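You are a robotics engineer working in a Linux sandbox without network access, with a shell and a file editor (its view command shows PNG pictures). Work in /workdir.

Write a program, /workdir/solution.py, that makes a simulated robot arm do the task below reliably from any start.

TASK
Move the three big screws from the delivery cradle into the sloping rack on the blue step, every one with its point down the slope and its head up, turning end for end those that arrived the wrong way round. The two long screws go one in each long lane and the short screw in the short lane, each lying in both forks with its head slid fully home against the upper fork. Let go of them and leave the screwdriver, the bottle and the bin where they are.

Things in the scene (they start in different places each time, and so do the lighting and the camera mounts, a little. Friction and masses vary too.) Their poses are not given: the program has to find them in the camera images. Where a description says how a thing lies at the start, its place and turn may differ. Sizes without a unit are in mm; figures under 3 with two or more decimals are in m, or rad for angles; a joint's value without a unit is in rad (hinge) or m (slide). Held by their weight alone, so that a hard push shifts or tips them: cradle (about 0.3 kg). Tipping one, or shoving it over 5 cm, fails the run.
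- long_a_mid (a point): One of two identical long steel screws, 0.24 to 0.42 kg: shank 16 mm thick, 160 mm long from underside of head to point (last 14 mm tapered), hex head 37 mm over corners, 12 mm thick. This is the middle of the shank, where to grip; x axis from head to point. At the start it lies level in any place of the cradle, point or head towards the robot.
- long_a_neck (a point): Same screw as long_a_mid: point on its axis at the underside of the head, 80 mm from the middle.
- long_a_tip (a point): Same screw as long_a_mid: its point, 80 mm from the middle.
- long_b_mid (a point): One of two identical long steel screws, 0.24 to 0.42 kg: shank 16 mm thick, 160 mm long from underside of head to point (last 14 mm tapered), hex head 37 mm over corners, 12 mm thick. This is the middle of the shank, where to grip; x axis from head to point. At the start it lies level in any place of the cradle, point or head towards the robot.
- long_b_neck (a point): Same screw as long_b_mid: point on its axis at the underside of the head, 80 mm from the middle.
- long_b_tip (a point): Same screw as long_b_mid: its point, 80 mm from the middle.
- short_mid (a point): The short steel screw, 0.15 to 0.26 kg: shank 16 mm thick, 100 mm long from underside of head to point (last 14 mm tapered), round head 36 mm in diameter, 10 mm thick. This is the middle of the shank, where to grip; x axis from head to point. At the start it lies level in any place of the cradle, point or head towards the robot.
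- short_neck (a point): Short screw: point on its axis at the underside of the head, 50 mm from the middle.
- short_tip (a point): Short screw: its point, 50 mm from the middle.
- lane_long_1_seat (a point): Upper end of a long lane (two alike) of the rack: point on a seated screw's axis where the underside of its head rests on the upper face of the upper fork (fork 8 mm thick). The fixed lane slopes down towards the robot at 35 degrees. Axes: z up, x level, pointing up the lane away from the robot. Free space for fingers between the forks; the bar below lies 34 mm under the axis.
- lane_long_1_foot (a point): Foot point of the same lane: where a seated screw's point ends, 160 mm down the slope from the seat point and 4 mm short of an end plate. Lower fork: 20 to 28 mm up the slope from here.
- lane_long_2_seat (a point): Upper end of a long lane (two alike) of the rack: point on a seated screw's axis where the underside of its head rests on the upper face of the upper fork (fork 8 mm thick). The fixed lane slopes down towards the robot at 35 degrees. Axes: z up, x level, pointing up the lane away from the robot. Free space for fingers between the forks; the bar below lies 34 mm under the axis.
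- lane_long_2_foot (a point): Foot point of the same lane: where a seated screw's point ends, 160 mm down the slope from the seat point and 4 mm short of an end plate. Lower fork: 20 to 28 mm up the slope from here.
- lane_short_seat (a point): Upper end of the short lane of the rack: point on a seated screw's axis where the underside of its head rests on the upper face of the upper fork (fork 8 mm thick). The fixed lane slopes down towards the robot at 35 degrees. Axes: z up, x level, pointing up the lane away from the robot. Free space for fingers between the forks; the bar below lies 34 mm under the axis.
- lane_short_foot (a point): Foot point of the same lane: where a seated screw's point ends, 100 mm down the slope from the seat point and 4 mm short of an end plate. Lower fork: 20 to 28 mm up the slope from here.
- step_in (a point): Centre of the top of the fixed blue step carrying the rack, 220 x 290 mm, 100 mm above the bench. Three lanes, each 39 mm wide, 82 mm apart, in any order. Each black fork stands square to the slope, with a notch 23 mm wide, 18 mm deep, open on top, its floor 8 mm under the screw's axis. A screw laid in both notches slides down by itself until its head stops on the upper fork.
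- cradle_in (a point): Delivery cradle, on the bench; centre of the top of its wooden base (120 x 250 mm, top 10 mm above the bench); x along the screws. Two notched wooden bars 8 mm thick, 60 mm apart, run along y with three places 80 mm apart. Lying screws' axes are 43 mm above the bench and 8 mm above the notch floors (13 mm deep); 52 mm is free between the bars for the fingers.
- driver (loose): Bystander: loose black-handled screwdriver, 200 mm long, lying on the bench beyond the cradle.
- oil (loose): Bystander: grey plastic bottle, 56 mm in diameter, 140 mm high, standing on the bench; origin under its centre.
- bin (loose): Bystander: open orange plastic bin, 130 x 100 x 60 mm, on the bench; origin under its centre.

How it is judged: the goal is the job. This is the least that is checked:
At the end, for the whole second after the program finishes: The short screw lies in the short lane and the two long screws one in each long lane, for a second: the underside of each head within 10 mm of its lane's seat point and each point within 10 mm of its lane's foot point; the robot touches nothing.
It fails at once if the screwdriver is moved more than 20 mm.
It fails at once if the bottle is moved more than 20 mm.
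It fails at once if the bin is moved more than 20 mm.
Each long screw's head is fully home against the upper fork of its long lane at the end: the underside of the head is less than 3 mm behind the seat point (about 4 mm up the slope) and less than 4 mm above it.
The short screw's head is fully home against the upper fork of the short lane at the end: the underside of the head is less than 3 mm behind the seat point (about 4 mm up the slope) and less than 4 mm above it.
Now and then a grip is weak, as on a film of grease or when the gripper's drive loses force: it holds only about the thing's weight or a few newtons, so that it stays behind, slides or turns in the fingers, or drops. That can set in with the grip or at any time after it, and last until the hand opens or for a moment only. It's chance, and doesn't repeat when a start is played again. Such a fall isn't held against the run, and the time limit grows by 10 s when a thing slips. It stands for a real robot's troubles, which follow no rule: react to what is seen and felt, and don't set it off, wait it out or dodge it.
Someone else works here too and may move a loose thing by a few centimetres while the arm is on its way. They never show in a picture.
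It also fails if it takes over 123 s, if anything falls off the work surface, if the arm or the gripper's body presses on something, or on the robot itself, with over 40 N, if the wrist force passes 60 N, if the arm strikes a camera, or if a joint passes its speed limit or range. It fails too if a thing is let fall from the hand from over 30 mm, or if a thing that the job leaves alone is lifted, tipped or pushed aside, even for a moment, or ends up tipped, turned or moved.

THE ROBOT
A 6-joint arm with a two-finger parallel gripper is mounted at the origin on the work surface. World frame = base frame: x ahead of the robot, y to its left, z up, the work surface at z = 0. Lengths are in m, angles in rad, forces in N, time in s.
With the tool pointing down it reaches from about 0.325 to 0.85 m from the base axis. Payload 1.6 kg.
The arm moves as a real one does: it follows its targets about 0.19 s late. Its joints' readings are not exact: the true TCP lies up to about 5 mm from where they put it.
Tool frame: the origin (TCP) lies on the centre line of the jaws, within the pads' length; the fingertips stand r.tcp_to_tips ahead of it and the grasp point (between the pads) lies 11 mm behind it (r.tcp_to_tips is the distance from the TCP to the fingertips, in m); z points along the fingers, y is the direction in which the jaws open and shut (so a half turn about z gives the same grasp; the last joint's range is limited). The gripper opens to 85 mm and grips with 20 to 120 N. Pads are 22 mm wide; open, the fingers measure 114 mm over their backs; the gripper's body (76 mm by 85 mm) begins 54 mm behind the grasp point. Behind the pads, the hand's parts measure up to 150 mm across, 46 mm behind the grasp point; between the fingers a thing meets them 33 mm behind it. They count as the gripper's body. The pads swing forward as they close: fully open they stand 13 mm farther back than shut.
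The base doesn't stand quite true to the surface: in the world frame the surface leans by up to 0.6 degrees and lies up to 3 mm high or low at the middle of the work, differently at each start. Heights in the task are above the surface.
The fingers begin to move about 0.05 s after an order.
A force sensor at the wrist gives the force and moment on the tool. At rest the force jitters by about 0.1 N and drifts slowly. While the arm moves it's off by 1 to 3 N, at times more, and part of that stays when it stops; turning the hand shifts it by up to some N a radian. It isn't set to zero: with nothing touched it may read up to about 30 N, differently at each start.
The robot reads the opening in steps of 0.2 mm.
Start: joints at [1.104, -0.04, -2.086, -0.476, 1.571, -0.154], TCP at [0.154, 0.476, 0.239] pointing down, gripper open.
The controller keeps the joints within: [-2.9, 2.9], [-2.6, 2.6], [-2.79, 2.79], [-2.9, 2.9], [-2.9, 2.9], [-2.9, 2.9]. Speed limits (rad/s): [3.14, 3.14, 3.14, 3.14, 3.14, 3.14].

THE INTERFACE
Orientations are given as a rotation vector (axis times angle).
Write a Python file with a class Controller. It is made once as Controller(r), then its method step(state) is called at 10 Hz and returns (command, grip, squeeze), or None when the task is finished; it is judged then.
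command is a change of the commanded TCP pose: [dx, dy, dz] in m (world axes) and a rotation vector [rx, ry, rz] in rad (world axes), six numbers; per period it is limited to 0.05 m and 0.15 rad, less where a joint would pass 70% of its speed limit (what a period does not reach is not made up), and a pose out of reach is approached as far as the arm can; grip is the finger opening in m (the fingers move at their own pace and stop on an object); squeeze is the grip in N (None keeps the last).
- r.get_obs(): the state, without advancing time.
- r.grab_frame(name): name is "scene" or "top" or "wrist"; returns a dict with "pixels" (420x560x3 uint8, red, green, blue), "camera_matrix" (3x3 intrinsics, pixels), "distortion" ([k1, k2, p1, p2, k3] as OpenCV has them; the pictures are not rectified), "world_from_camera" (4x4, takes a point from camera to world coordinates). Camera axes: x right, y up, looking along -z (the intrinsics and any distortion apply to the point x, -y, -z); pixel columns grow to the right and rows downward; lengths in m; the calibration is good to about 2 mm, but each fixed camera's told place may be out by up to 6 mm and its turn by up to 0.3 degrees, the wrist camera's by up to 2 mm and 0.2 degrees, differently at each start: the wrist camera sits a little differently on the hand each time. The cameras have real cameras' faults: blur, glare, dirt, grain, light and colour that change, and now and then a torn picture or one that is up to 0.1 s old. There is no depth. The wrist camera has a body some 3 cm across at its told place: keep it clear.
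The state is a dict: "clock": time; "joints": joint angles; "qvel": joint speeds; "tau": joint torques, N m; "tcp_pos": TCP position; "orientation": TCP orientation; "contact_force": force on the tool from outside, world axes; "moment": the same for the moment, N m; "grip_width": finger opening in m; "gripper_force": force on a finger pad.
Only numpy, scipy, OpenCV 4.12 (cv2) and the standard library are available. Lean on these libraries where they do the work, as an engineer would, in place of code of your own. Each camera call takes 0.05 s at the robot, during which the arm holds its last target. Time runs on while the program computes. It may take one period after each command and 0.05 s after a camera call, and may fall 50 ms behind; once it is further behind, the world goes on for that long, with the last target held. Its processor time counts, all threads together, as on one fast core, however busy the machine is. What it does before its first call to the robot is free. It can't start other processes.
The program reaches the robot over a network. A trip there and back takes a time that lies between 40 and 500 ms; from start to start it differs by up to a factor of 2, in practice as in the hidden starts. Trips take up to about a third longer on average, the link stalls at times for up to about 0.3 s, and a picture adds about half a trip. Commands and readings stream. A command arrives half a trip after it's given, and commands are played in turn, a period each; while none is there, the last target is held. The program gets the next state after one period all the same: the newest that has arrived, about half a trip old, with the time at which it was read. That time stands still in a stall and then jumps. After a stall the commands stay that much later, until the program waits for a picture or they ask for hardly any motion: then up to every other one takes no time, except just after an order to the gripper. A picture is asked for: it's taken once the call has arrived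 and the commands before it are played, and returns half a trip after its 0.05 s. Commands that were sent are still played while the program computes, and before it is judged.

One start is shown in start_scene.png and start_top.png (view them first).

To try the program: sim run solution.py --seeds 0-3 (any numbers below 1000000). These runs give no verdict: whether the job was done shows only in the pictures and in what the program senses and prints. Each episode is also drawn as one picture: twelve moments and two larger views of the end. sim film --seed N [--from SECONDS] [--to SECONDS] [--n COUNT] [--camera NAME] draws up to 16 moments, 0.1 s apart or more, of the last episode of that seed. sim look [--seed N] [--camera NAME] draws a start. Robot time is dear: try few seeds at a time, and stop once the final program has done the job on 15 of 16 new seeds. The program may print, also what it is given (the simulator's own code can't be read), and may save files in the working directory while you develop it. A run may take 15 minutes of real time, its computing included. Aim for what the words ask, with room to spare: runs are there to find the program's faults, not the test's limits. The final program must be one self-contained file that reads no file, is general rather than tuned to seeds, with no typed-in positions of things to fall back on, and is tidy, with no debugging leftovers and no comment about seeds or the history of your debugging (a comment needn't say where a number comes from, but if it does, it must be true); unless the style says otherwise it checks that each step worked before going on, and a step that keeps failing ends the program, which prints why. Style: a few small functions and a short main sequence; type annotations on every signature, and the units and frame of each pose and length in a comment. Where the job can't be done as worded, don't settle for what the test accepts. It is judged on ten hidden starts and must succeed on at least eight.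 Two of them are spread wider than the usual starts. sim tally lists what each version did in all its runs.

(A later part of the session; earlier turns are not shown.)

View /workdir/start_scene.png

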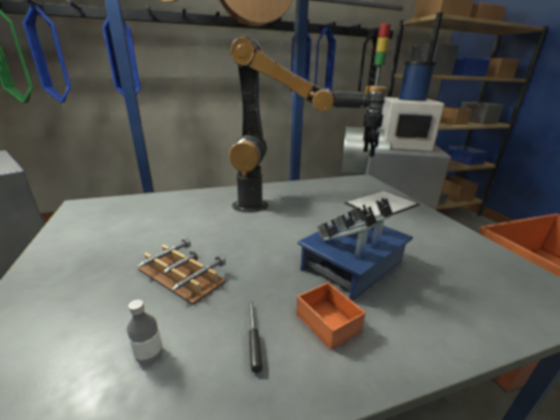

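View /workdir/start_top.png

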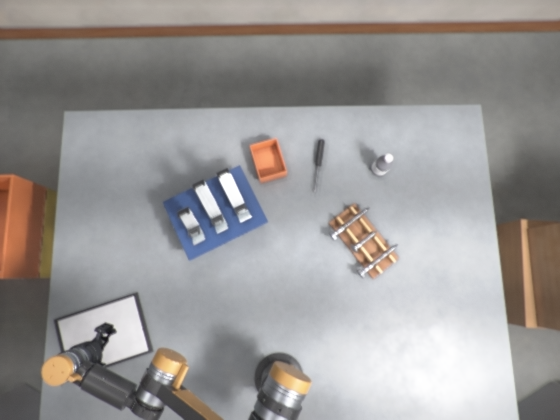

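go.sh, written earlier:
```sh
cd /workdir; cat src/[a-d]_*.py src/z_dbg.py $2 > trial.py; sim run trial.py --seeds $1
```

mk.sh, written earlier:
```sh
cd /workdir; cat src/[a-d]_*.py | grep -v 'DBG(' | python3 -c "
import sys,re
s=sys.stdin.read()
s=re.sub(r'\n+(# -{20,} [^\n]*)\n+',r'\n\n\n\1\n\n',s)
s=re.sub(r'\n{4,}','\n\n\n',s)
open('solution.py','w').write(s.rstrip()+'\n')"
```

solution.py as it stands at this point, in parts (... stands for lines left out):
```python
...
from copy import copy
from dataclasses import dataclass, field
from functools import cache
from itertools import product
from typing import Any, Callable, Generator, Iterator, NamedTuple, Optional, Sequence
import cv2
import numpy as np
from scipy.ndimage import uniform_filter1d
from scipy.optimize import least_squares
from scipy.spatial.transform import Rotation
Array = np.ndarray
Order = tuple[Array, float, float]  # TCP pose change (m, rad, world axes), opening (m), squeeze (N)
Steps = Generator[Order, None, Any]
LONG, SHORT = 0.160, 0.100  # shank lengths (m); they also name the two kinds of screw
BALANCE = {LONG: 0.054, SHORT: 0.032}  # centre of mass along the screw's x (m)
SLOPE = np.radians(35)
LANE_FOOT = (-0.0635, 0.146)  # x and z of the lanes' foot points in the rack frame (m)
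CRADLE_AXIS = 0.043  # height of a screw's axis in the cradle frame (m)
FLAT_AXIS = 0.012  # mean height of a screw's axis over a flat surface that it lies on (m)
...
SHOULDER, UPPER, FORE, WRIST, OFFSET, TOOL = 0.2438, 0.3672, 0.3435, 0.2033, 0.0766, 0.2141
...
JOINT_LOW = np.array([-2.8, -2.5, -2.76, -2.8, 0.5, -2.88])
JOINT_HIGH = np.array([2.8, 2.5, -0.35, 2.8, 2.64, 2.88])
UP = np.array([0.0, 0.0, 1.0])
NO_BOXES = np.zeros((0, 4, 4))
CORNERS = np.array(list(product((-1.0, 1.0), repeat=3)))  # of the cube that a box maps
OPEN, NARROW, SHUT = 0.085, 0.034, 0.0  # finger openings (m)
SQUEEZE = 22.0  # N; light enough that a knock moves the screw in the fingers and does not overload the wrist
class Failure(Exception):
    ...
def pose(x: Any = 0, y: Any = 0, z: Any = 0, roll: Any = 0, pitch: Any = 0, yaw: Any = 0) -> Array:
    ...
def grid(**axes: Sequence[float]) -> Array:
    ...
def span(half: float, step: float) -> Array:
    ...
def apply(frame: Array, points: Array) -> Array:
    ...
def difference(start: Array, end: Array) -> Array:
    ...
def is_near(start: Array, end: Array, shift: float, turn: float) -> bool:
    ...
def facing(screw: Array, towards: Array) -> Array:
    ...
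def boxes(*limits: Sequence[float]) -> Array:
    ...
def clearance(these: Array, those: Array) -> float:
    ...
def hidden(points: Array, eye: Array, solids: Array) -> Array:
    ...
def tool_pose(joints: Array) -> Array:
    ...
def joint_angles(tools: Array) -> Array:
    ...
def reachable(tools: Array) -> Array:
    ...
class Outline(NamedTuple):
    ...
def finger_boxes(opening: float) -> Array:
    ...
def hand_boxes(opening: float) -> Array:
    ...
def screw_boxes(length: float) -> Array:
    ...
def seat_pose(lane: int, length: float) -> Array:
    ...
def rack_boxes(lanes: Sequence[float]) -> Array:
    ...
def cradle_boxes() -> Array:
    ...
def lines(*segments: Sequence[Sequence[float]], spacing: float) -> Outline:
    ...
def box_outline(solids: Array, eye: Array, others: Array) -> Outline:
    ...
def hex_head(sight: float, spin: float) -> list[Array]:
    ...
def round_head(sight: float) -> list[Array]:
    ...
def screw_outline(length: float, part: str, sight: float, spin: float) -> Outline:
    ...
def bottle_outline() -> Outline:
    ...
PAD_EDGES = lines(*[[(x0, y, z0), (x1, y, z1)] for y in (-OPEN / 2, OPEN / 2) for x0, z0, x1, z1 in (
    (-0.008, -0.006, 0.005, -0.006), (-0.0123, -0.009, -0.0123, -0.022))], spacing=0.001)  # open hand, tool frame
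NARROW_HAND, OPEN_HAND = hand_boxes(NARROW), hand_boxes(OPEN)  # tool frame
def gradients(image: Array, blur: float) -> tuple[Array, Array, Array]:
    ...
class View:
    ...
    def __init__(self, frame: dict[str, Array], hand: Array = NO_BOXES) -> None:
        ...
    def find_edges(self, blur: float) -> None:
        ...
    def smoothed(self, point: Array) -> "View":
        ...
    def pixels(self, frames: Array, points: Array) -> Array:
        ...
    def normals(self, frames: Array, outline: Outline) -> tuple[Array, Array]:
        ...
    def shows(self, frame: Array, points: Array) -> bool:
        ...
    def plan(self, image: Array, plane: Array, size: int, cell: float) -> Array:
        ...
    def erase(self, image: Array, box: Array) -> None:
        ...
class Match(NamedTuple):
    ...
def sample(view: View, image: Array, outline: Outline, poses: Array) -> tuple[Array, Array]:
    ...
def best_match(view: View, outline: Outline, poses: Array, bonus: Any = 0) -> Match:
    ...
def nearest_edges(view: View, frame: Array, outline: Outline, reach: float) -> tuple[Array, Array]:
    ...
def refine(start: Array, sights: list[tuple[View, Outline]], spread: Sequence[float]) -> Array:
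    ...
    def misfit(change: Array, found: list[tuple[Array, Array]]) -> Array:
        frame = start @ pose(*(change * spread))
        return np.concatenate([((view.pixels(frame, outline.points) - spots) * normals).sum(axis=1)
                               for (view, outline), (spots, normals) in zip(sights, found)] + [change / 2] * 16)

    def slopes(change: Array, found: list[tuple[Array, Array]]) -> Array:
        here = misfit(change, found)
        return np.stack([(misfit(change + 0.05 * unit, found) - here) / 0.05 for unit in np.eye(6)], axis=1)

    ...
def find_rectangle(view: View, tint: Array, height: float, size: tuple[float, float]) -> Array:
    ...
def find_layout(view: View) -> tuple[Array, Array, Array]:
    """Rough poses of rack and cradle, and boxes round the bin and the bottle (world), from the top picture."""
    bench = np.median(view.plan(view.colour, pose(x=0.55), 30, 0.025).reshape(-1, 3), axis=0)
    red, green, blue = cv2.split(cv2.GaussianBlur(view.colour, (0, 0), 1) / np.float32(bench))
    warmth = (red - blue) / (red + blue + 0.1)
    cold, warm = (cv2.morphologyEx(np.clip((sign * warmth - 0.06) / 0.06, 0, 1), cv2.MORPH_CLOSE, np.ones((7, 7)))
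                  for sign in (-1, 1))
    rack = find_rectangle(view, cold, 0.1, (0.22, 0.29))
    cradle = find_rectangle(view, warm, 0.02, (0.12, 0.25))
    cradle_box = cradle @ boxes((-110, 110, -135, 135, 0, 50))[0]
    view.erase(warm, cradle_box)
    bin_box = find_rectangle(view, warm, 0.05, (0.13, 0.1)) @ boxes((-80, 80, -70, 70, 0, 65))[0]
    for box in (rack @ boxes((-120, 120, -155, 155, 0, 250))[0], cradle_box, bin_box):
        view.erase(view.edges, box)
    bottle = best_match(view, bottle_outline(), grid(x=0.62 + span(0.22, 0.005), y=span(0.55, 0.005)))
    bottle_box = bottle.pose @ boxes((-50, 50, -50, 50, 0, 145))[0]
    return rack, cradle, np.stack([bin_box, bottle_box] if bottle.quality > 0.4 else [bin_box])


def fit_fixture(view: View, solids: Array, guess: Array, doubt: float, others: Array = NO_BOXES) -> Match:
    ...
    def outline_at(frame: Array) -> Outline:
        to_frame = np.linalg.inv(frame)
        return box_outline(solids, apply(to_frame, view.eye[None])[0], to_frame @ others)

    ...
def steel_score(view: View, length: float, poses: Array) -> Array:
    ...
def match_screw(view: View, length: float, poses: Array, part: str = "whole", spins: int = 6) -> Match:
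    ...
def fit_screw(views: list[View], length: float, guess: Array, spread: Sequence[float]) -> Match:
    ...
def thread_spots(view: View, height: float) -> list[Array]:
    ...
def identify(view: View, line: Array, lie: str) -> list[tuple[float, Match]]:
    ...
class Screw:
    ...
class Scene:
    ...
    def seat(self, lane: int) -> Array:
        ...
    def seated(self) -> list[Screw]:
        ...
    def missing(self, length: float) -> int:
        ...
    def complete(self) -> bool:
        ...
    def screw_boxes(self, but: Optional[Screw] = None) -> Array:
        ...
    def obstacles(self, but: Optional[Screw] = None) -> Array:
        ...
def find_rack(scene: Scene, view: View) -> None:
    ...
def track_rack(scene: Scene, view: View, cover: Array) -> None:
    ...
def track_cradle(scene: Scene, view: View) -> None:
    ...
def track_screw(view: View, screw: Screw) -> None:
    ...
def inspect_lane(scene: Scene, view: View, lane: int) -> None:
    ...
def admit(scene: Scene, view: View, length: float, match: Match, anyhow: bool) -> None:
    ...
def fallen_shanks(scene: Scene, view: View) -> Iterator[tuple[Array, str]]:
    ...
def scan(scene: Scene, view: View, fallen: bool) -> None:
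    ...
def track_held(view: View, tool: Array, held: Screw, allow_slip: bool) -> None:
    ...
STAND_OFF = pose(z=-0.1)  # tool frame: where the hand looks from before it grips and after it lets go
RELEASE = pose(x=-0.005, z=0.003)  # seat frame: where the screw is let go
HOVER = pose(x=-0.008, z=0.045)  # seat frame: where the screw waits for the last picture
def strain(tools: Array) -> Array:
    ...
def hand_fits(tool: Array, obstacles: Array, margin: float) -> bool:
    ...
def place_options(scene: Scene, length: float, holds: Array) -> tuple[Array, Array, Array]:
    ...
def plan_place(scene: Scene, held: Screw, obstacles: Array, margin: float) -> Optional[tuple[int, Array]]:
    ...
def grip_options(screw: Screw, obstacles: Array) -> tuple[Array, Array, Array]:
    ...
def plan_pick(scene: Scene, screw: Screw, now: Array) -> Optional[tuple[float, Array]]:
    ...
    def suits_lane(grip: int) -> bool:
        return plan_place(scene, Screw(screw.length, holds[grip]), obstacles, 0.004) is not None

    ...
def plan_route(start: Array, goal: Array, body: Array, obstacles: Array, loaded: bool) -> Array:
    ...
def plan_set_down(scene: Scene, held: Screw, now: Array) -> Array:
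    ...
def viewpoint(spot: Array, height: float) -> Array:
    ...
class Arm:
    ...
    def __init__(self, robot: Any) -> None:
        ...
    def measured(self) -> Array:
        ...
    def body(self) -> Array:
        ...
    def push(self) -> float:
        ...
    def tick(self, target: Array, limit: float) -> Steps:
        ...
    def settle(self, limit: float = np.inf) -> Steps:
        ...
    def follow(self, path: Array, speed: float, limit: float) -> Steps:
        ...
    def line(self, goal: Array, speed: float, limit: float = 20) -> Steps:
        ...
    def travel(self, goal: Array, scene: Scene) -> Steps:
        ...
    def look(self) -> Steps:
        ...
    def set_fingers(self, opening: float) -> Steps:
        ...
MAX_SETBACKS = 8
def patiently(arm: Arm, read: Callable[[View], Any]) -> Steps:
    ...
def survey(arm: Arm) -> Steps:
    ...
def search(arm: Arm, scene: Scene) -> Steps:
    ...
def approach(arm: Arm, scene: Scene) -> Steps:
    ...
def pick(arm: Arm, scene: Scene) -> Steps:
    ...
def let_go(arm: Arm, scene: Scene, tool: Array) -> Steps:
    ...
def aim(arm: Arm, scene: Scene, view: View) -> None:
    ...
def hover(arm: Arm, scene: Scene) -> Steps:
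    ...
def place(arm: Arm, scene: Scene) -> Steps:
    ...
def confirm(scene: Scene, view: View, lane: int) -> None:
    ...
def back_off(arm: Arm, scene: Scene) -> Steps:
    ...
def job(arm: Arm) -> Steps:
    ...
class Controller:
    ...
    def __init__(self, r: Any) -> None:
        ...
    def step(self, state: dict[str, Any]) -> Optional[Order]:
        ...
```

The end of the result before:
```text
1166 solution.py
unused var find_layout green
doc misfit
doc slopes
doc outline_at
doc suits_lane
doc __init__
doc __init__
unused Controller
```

```bash
cd /workdir && python3 - <<'E'
def sub(f,*pairs):
    s=open('src/'+f).read()
    for a,b in pairs:
        assert s.count(a)==1,(f,a,s.count(a))
        s=s.replace(a,b)
    open('src/'+f,'w').write(s)
sub('b_vis.py',
('red, green, blue = cv2.split(cv2.GaussianBlur(view.colour','red, _, blue = cv2.split(cv2.GaussianBlur(view.colour'),
('''        frame = start @ pose(*(change * spread))
''','''        """Distances (px) from the edges found, then the prior's pull, for a change in units of spread."""
        frame = start @ pose(*(change * spread))
'''),
('''        here = misfit(change, found)
''','''        """The Jacobian of misfit(), over steps too wide for float32 rounding to matter."""
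        here = misfit(change, found)
'''),
('''        to_frame = np.linalg.inv(frame)
''','''        """What the thing shows at a pose (world)."""
        to_frame = np.linalg.inv(frame)
'''))
sub('c_plan.py',('''        return plan_place(scene, Screw(screw.length, holds[grip])''','''        """Whether a screw held in this way can be laid in a lane."""
        return plan_place(scene, Screw(screw.length, holds[grip])'''))
E
bash mk.sh; python3 -m py_compile solution.py && bash go.sh 30-33 inj.py
```

```text
seed 30: ran (124.84 s, 8.81 s of it while the program computed)
  peaks (forces smoothed over 0.04 s; joint_speed as a share of its limit): {'wrist_N': 4.99, 'joint_speed': 0.5}
  printed:
    pads [ 0.  -0.8  1. ] 1.22
    12.2 pick 0.16 [ 422.6 -322.1   38.2   -0.1  -34.1] tool in screw [  73.8    1.1  -10.8  174.9   10.  -176.9] q [-2.062  2.867]
    Setback at 24.8 s: the screw sat badly in the fingers and was put down.
    29.2 cand 0.16 [ 278.1 -453.7   12.8   -0.     3.7   -1.7] 121 0.51 head 0.43 False -0.003
    34.5 pick 0.16 [ 282.4 -452.2   12.8    3.7   -3.1] tool in screw [ 54.   0.   0. 180.  10. 180.] q [-2.132  2.091]
    Setback at 39.9 s: the screw slipped out of the hand.
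    45.2 cand 0.16 [ 279.6 -450.8   12.9    0.     3.7   -5.2] 126 0.52 head 0.44 False -0.003
    50.4 pick 0.16 [ 283.8 -460.2   12.8    3.7   -2.3] tool in screw [ 54.   0.   0. 180.  10. 180.] q [-2.109  2.074]
    INJECT drop 58.4 [0.378 0.161 0.224]
    Setback at 59.4 s: the screw slipped out of the hand.
    63.0 home [-14.6  -3.9  -0.   -2.1   0.    3.1] -2 0.27
    63.0 home [-0.9 -4.1  0.   1.2  0.  -3.8] -3 0.27
    63.0 home [ 0.6  2.8  0.1 -0.4  0.  -0.2] 4 0.3
    63.0 cand 0.16 [ 399.3  299.2   12.8    0.     3.7 -171.3] 95 0.53 head 0.33 False -0.041
    63.0 cand 0.16 [ 389.3  298.8   12.9    0.     3.7 -170.5] 85 0.49 head 0.27 False -0.041
    66.1 cand 0.16 [ 425.6  292.5  143.4    0.    17.2 -173.1] 144 0.71 head 0.72 True -0.001
    69.6 pick 0.16 [ 427.   293.1  114.8    9.2 -173.2] tool in screw [ 70.   0.   0. 180.   0. 180.] q [-2.5    0.412]
    83.9 home [-0.1 -0.3 -0.2 -0.1  0.   0.1] 176 0.71
    88.9 pick 0.16 [ 504.1 -188.6   39.2   -0.1  -31.4] tool in screw [  73.7   -4.6  -10.  -155.     0.   176. ] q [-1.844 -2.869]
    103.6 home [ 0.  -0.7 -0.1 -0.   0.  -0.2] 170 0.71
    108.4 pick 0.1 [ 487.9 -268.3   37.6   -0.1  -31.2] tool in screw [ 48.   -0.    0.  154.7   9.1 179.7] q [-2.05   2.868]
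    weak [(39.8, 0), (59.1, 0)] maxpush 8.473781167271621
    cpu 8.4 /workdir/d/r24344_14958.pkl
    123.2 home [-0.   0.5  0.1 -0.   0.  -0.3] 101 0.72
    Done: all three screws are home.
    weak [(39.8, 0), (59.1, 0)] maxpush 8.473781167271621
    cpu 8.5 /workdir/d/r24346_14958.pkl
seed 31: ran (117.67 s, 9.28 s of it while the program computed)
  peaks (forces smoothed over 0.04 s; joint_speed as a share of its limit): {'wrist_N': 52.56, 'joint_speed': 0.5}
  printed:
    pads [2.  0.6 0. ] 1.33
    10.6 pick 0.1 [ 475.7 -189.4   39.3   -0.1    8.7] tool in screw [  43.9    0.   -10.8 -180.    10.  -180. ] q [-2.234  2.476]
    Setback at 21.9 s: the screw sat badly in the fingers and was put down.
    26.0 cradle [ 0.7  0.5 -9.2  0.   0.   0.4] 90 0.85
    26.0 cand 0.1 [ 429.  -341.5    4.9   -0.     6.3   13.9] 81 0.52 head 0.3 False -0.003
    track [ 538.3 -303.     4.9    0.1    6.3 -162. ] 90 0.46
    34.8 cradle [ 1.1 -0.1  8.1  0.  -0.  -0.3] 61 0.93
    38.8 pick 0.1 [ 444.2 -337.8    5.     6.3   15.6] tool in screw [ 32.   0.   0. 180.  10. 180.] q [-2.073  2.11 ]
    Setback at 41.1 s: met a force of 34 N.
    Setback at 41.3 s: met a force of 52 N.
    45.6 cradle [-3.7 -2.7  7.   0.  -0.  -0.3] 173 0.82
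    45.6 cand 0.1 [ 425.7 -344.5   11.8    0.     6.3   15.5] 92 0.57 head 0.42 False -0.003
    50.2 pick 0.1 [ 430.7 -339.7   11.8    6.3   14.2] tool in screw [ 32.   0.   0. 180.  10. 180.] q [-2.106  2.115]
    62.6 home [-0.7  0.2  0.1 -0.9  0.   0.8] 72 0.51
    66.9 pick 0.16 [415.8 -38.   39.2  -0.1   9.2] tool in screw [ 70.  -0. -11. 180.   0. 180.] q [-2.347  2.767]
    INJECT drop 75.2 [0.56  0.242 0.23 ]
    75.8 held 0.16 exp [ 68.5   0.3 -11.   -0. ] near [ 62.5   2.1 -15.    0. ] 6 0.34 far [50.5  0.2 -3.  -0. ] 11 0.40
    76.7 held 0.16 exp [ 68.5   0.3 -11.   -0. ] near [ 63.    2.1 -15.   -0. ] 6 0.34 far [50.5  0.2 -3.  -0. ] 15 0.45
    Setback at 76.7 s: the screw has moved in the fingers.
    80.2 home [ 2.8 -3.2  0.  -2.   0.   1.6] -2 0.27
    80.2 home [ 1.8 -4.5 -0.   1.3  0.  -3.5] 8 0.32
    80.2 home [ 0.2 -0.3  0.1 -0.3 -0.  -0.3] 79 0.86
    83.3 cand 0.16 [269.9 209.4  13.7   0.    3.7 -63.2] 114 0.46 head 0.35 False -0.003
    88.2 pick 0.16 [ 429.8 -116.3   38.5   -0.     9.1] tool in screw [ 70.  -0. -11. 180.   0. 180.] q [-2.27   2.624]
    101.1 home [-0.  -0.6  0.1  0.4 -0.   0.4] 184 0.74
    104.3 pick 0.16 [273.6 211.1  13.7   3.7 -64.6] tool in screw [  53.7    0.2    2.  -174.9   10.  -179.1] q [-2.728 -1.671]
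    116.1 home [ 0.7 -0.7  0.1  0.2 -0.  -0.1] 182 0.72
    Done: all three screws are home.
    weak [(13.7, 7), (14.0, 4), (76.2, 0)] maxpush 52.03435332739881
    cpu 9.0 /workdir/d/r24328_14962.pkl
seed 32: stopped at 123.01 s: out of time (123.01 s, 15.54 s of it while the program computed)
  peaks (forces smoothed over 0.04 s; joint_speed as a share of its limit): {'wrist_N': 2.85, 'joint_speed': 0.42}
  printed:
    pads [ 1.  -1.2 -1. ] 1.33
    11.8 pick 0.1 [ 417.9 -182.6   40.7    0.   -16.5] tool in screw [ 41.9   0.  -10.8 180.   10.  180. ] q [-2.406  2.857]
    Setback at 24.9 s: the screw sat badly in the fingers and was put down.
    29.6 cand 0.1 [ 482.  -283.6   40.6    0.    -0.   164.6] 79 0.78 head 0.09 False -0.0
    35.1 cand 0.1 [ 296.9 -357.4   13.8   -0.     6.3    4.4] 46 0.46 head 0.3 False -0.003
    38.1 cand 0.1 [ 402.1 -347.    13.9    0.     6.3 -178.3] 78 0.53 head 0.38 False -0.003
    track [ 410.9 -345.8   13.9    0.1    6.3 -174.6] 68 0.36
    Setback at 50.1 s: no way to grip the screw.
    52.8 cand 0.1 [ 482.1 -282.9   39.3    0.    -0.   164.6] 79 0.76 head 0.16 False -0.0
    58.2 cand 0.1 [ 297.7 -357.6   13.8    0.     6.3    5.2] 46 0.5 head 0.35 False -0.004
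    61.3 cand 0.1 [ 402.2 -347.2   13.9   -0.     6.3 -178.3] 79 0.53 head 0.38 False -0.003
    track [ 410.4 -345.6   13.9    0.1    6.3 -174.3] 67 0.36
    Setback at 73.3 s: no way to grip the screw.
    79.1 cand 0.1 [ 297.2 -357.5   13.9   -0.     6.3    4.4] 49 0.48 head 0.33 False -0.003
    82.2 cand 0.1 [ 402.3 -347.    13.9   -0.     6.3 -178.3] 76 0.53 head 0.36 False -0.003
    track [ 408.8 -345.6   13.7    0.1    6.3 -174.1] 68 0.37
    Setback at 94.0 s: no way to grip the screw.
    99.9 cand 0.1 [ 297.2 -357.6   14.1    0.     6.3    4.4] 48 0.46 head 0.32 False -0.003
    102.9 cand 0.1 [ 402.  -347.2   13.8    0.     6.3 -178.3] 73 0.51 head 0.34 False -0.004
    track [ 407.6 -344.2   13.7    0.     6.3 -172.4] 73 0.4
    Setback at 115.0 s: no way to grip the screw.
    weak [] maxpush 3.300228222952398
    cpu 14.4 /workdir/d/r24331_14961.pkl
    120.8 cand 0.1 [ 297.1 -357.5   13.9   -0.     6.3    4.4] 48 0.48 head 0.34 False -0.003
seed 33: ran (121.99 s, 9.42 s of it while the program computed)
  peaks (forces smoothed over 0.04 s; joint_speed as a share of its limit): {'wrist_N': 4.72, 'joint_speed': 0.53}
  printed:
    pads [ 2.  -0.8  1. ] 1.22
    11.4 pick 0.1 [ 524.5 -208.2   39.     0.3  -35.5] tool in screw [  39.9   -1.5   -5.8 -165.     0.   176. ] q [-1.897 -2.878]
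    Setback at 23.5 s: the screw sat badly in the fingers and was put down.
    28.0 cradle [ 1.1 -3.2 -6.7  0.  -0.  -0.1] 41 1.1
    28.0 cand 0.1 [471.1 -56.4  13.3   0.    6.3 -68.4] 74 0.43 head 0.24 False -0.003
    32.9 pick 0.1 [468.9 -54.5  13.4   6.3 -66.5] tool in screw [ 32.   0.   0. 180.  10. 180.] q [-2.354 -2.291]
    Setback at 36.7 s: the screw slipped out of the hand.
    41.6 cradle [ 1.3 -3.4 -7.4  0.  -0.  -0. ] 31 1.08
    41.6 cand 0.1 [470.  -56.2  13.4   0.    6.3 -70.1] 76 0.43 head 0.25 False -0.003
    46.5 pick 0.1 [468.7 -54.2  13.5   6.3 -69.2] tool in screw [ 32.   0.   0. 180.  10. 180.] q [-2.357 -2.244]
    58.9 home [-0.4 -0.2  0.  -0.8  0.   1.4] 90 0.64
    63.9 pick 0.16 [ 409.6 -320.5   38.9    0.3  -35.5] tool in screw [  73.8    1.1  -10.8  174.9   10.  -176.9] q [-2.096  2.875]
    INJECT drop 72.5 [0.48  0.291 0.223]
    73.1 held 0.16 exp [ 70.8   0.7 -23.   -9.7] near [ 64.2   3.3 -26.   -9.6] 4 0.31 far [59.   0.5  1.5  4.1] 15 0.48
    74.1 held 0.16 exp [ 70.8   0.7 -23.   -9.7] near [ 72.5   3.3 -27.4  -9.6] 6 0.43 far [55.9  0.5 24.5 35. ] 11 0.39
    Setback at 74.6 s: the screw slipped out of the hand.
    77.7 home [ 0.8 -3.5 -0.  -1.8  0.   2.3] -2 0.27
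    77.7 home [ 1.3 -4.1  0.   1.4  0.  -3.9] 26 0.36
    77.7 home [-0.2  0.1  0.  -0.2  0.  -0.5] 96 0.76
    86.5 cand 0.16 [ 260.2  392.3   12.7    0.     3.7 -115.9] 134 0.63 head 0.45 False -0.003
    89.5 pick 0.16 [ 260.5  390.8   12.8    3.7 -117.5] tool in screw [ 54.  -0.   0. 180.  10. 180.] q [-2.484 -0.29 ]
    101.3 home [ 0.  -0.  -0.2 -0.6 -0.   0.4] 182 0.7
    106.1 pick 0.16 [ 451.  -251.2   39.5    1.   -35.5] tool in screw [  75.7    4.6  -10.   155.     0.  -176. ] q [-1.973  2.873]
    120.4 home [ 0.5  0.5 -0.   0.2  0.  -0.1] 190 0.78
    Done: all three screws are home.
    weak [(36.0, 11), (36.4, 9), (36.7, 0), (73.7, 0)] maxpush 4.427107986902948
    cpu 9.1 /workdir/d/r24334_14959.pkl
seed 30 drawn, picture: /workdir/pics/film_32_30.png
seed 31 drawn, picture: /workdir/pics/film_32_31.png
seed 32 drawn, picture: /workdir/pics/film_32_32.png
seed 33 drawn, picture: /workdir/pics/film_32_33.png
4 run
```

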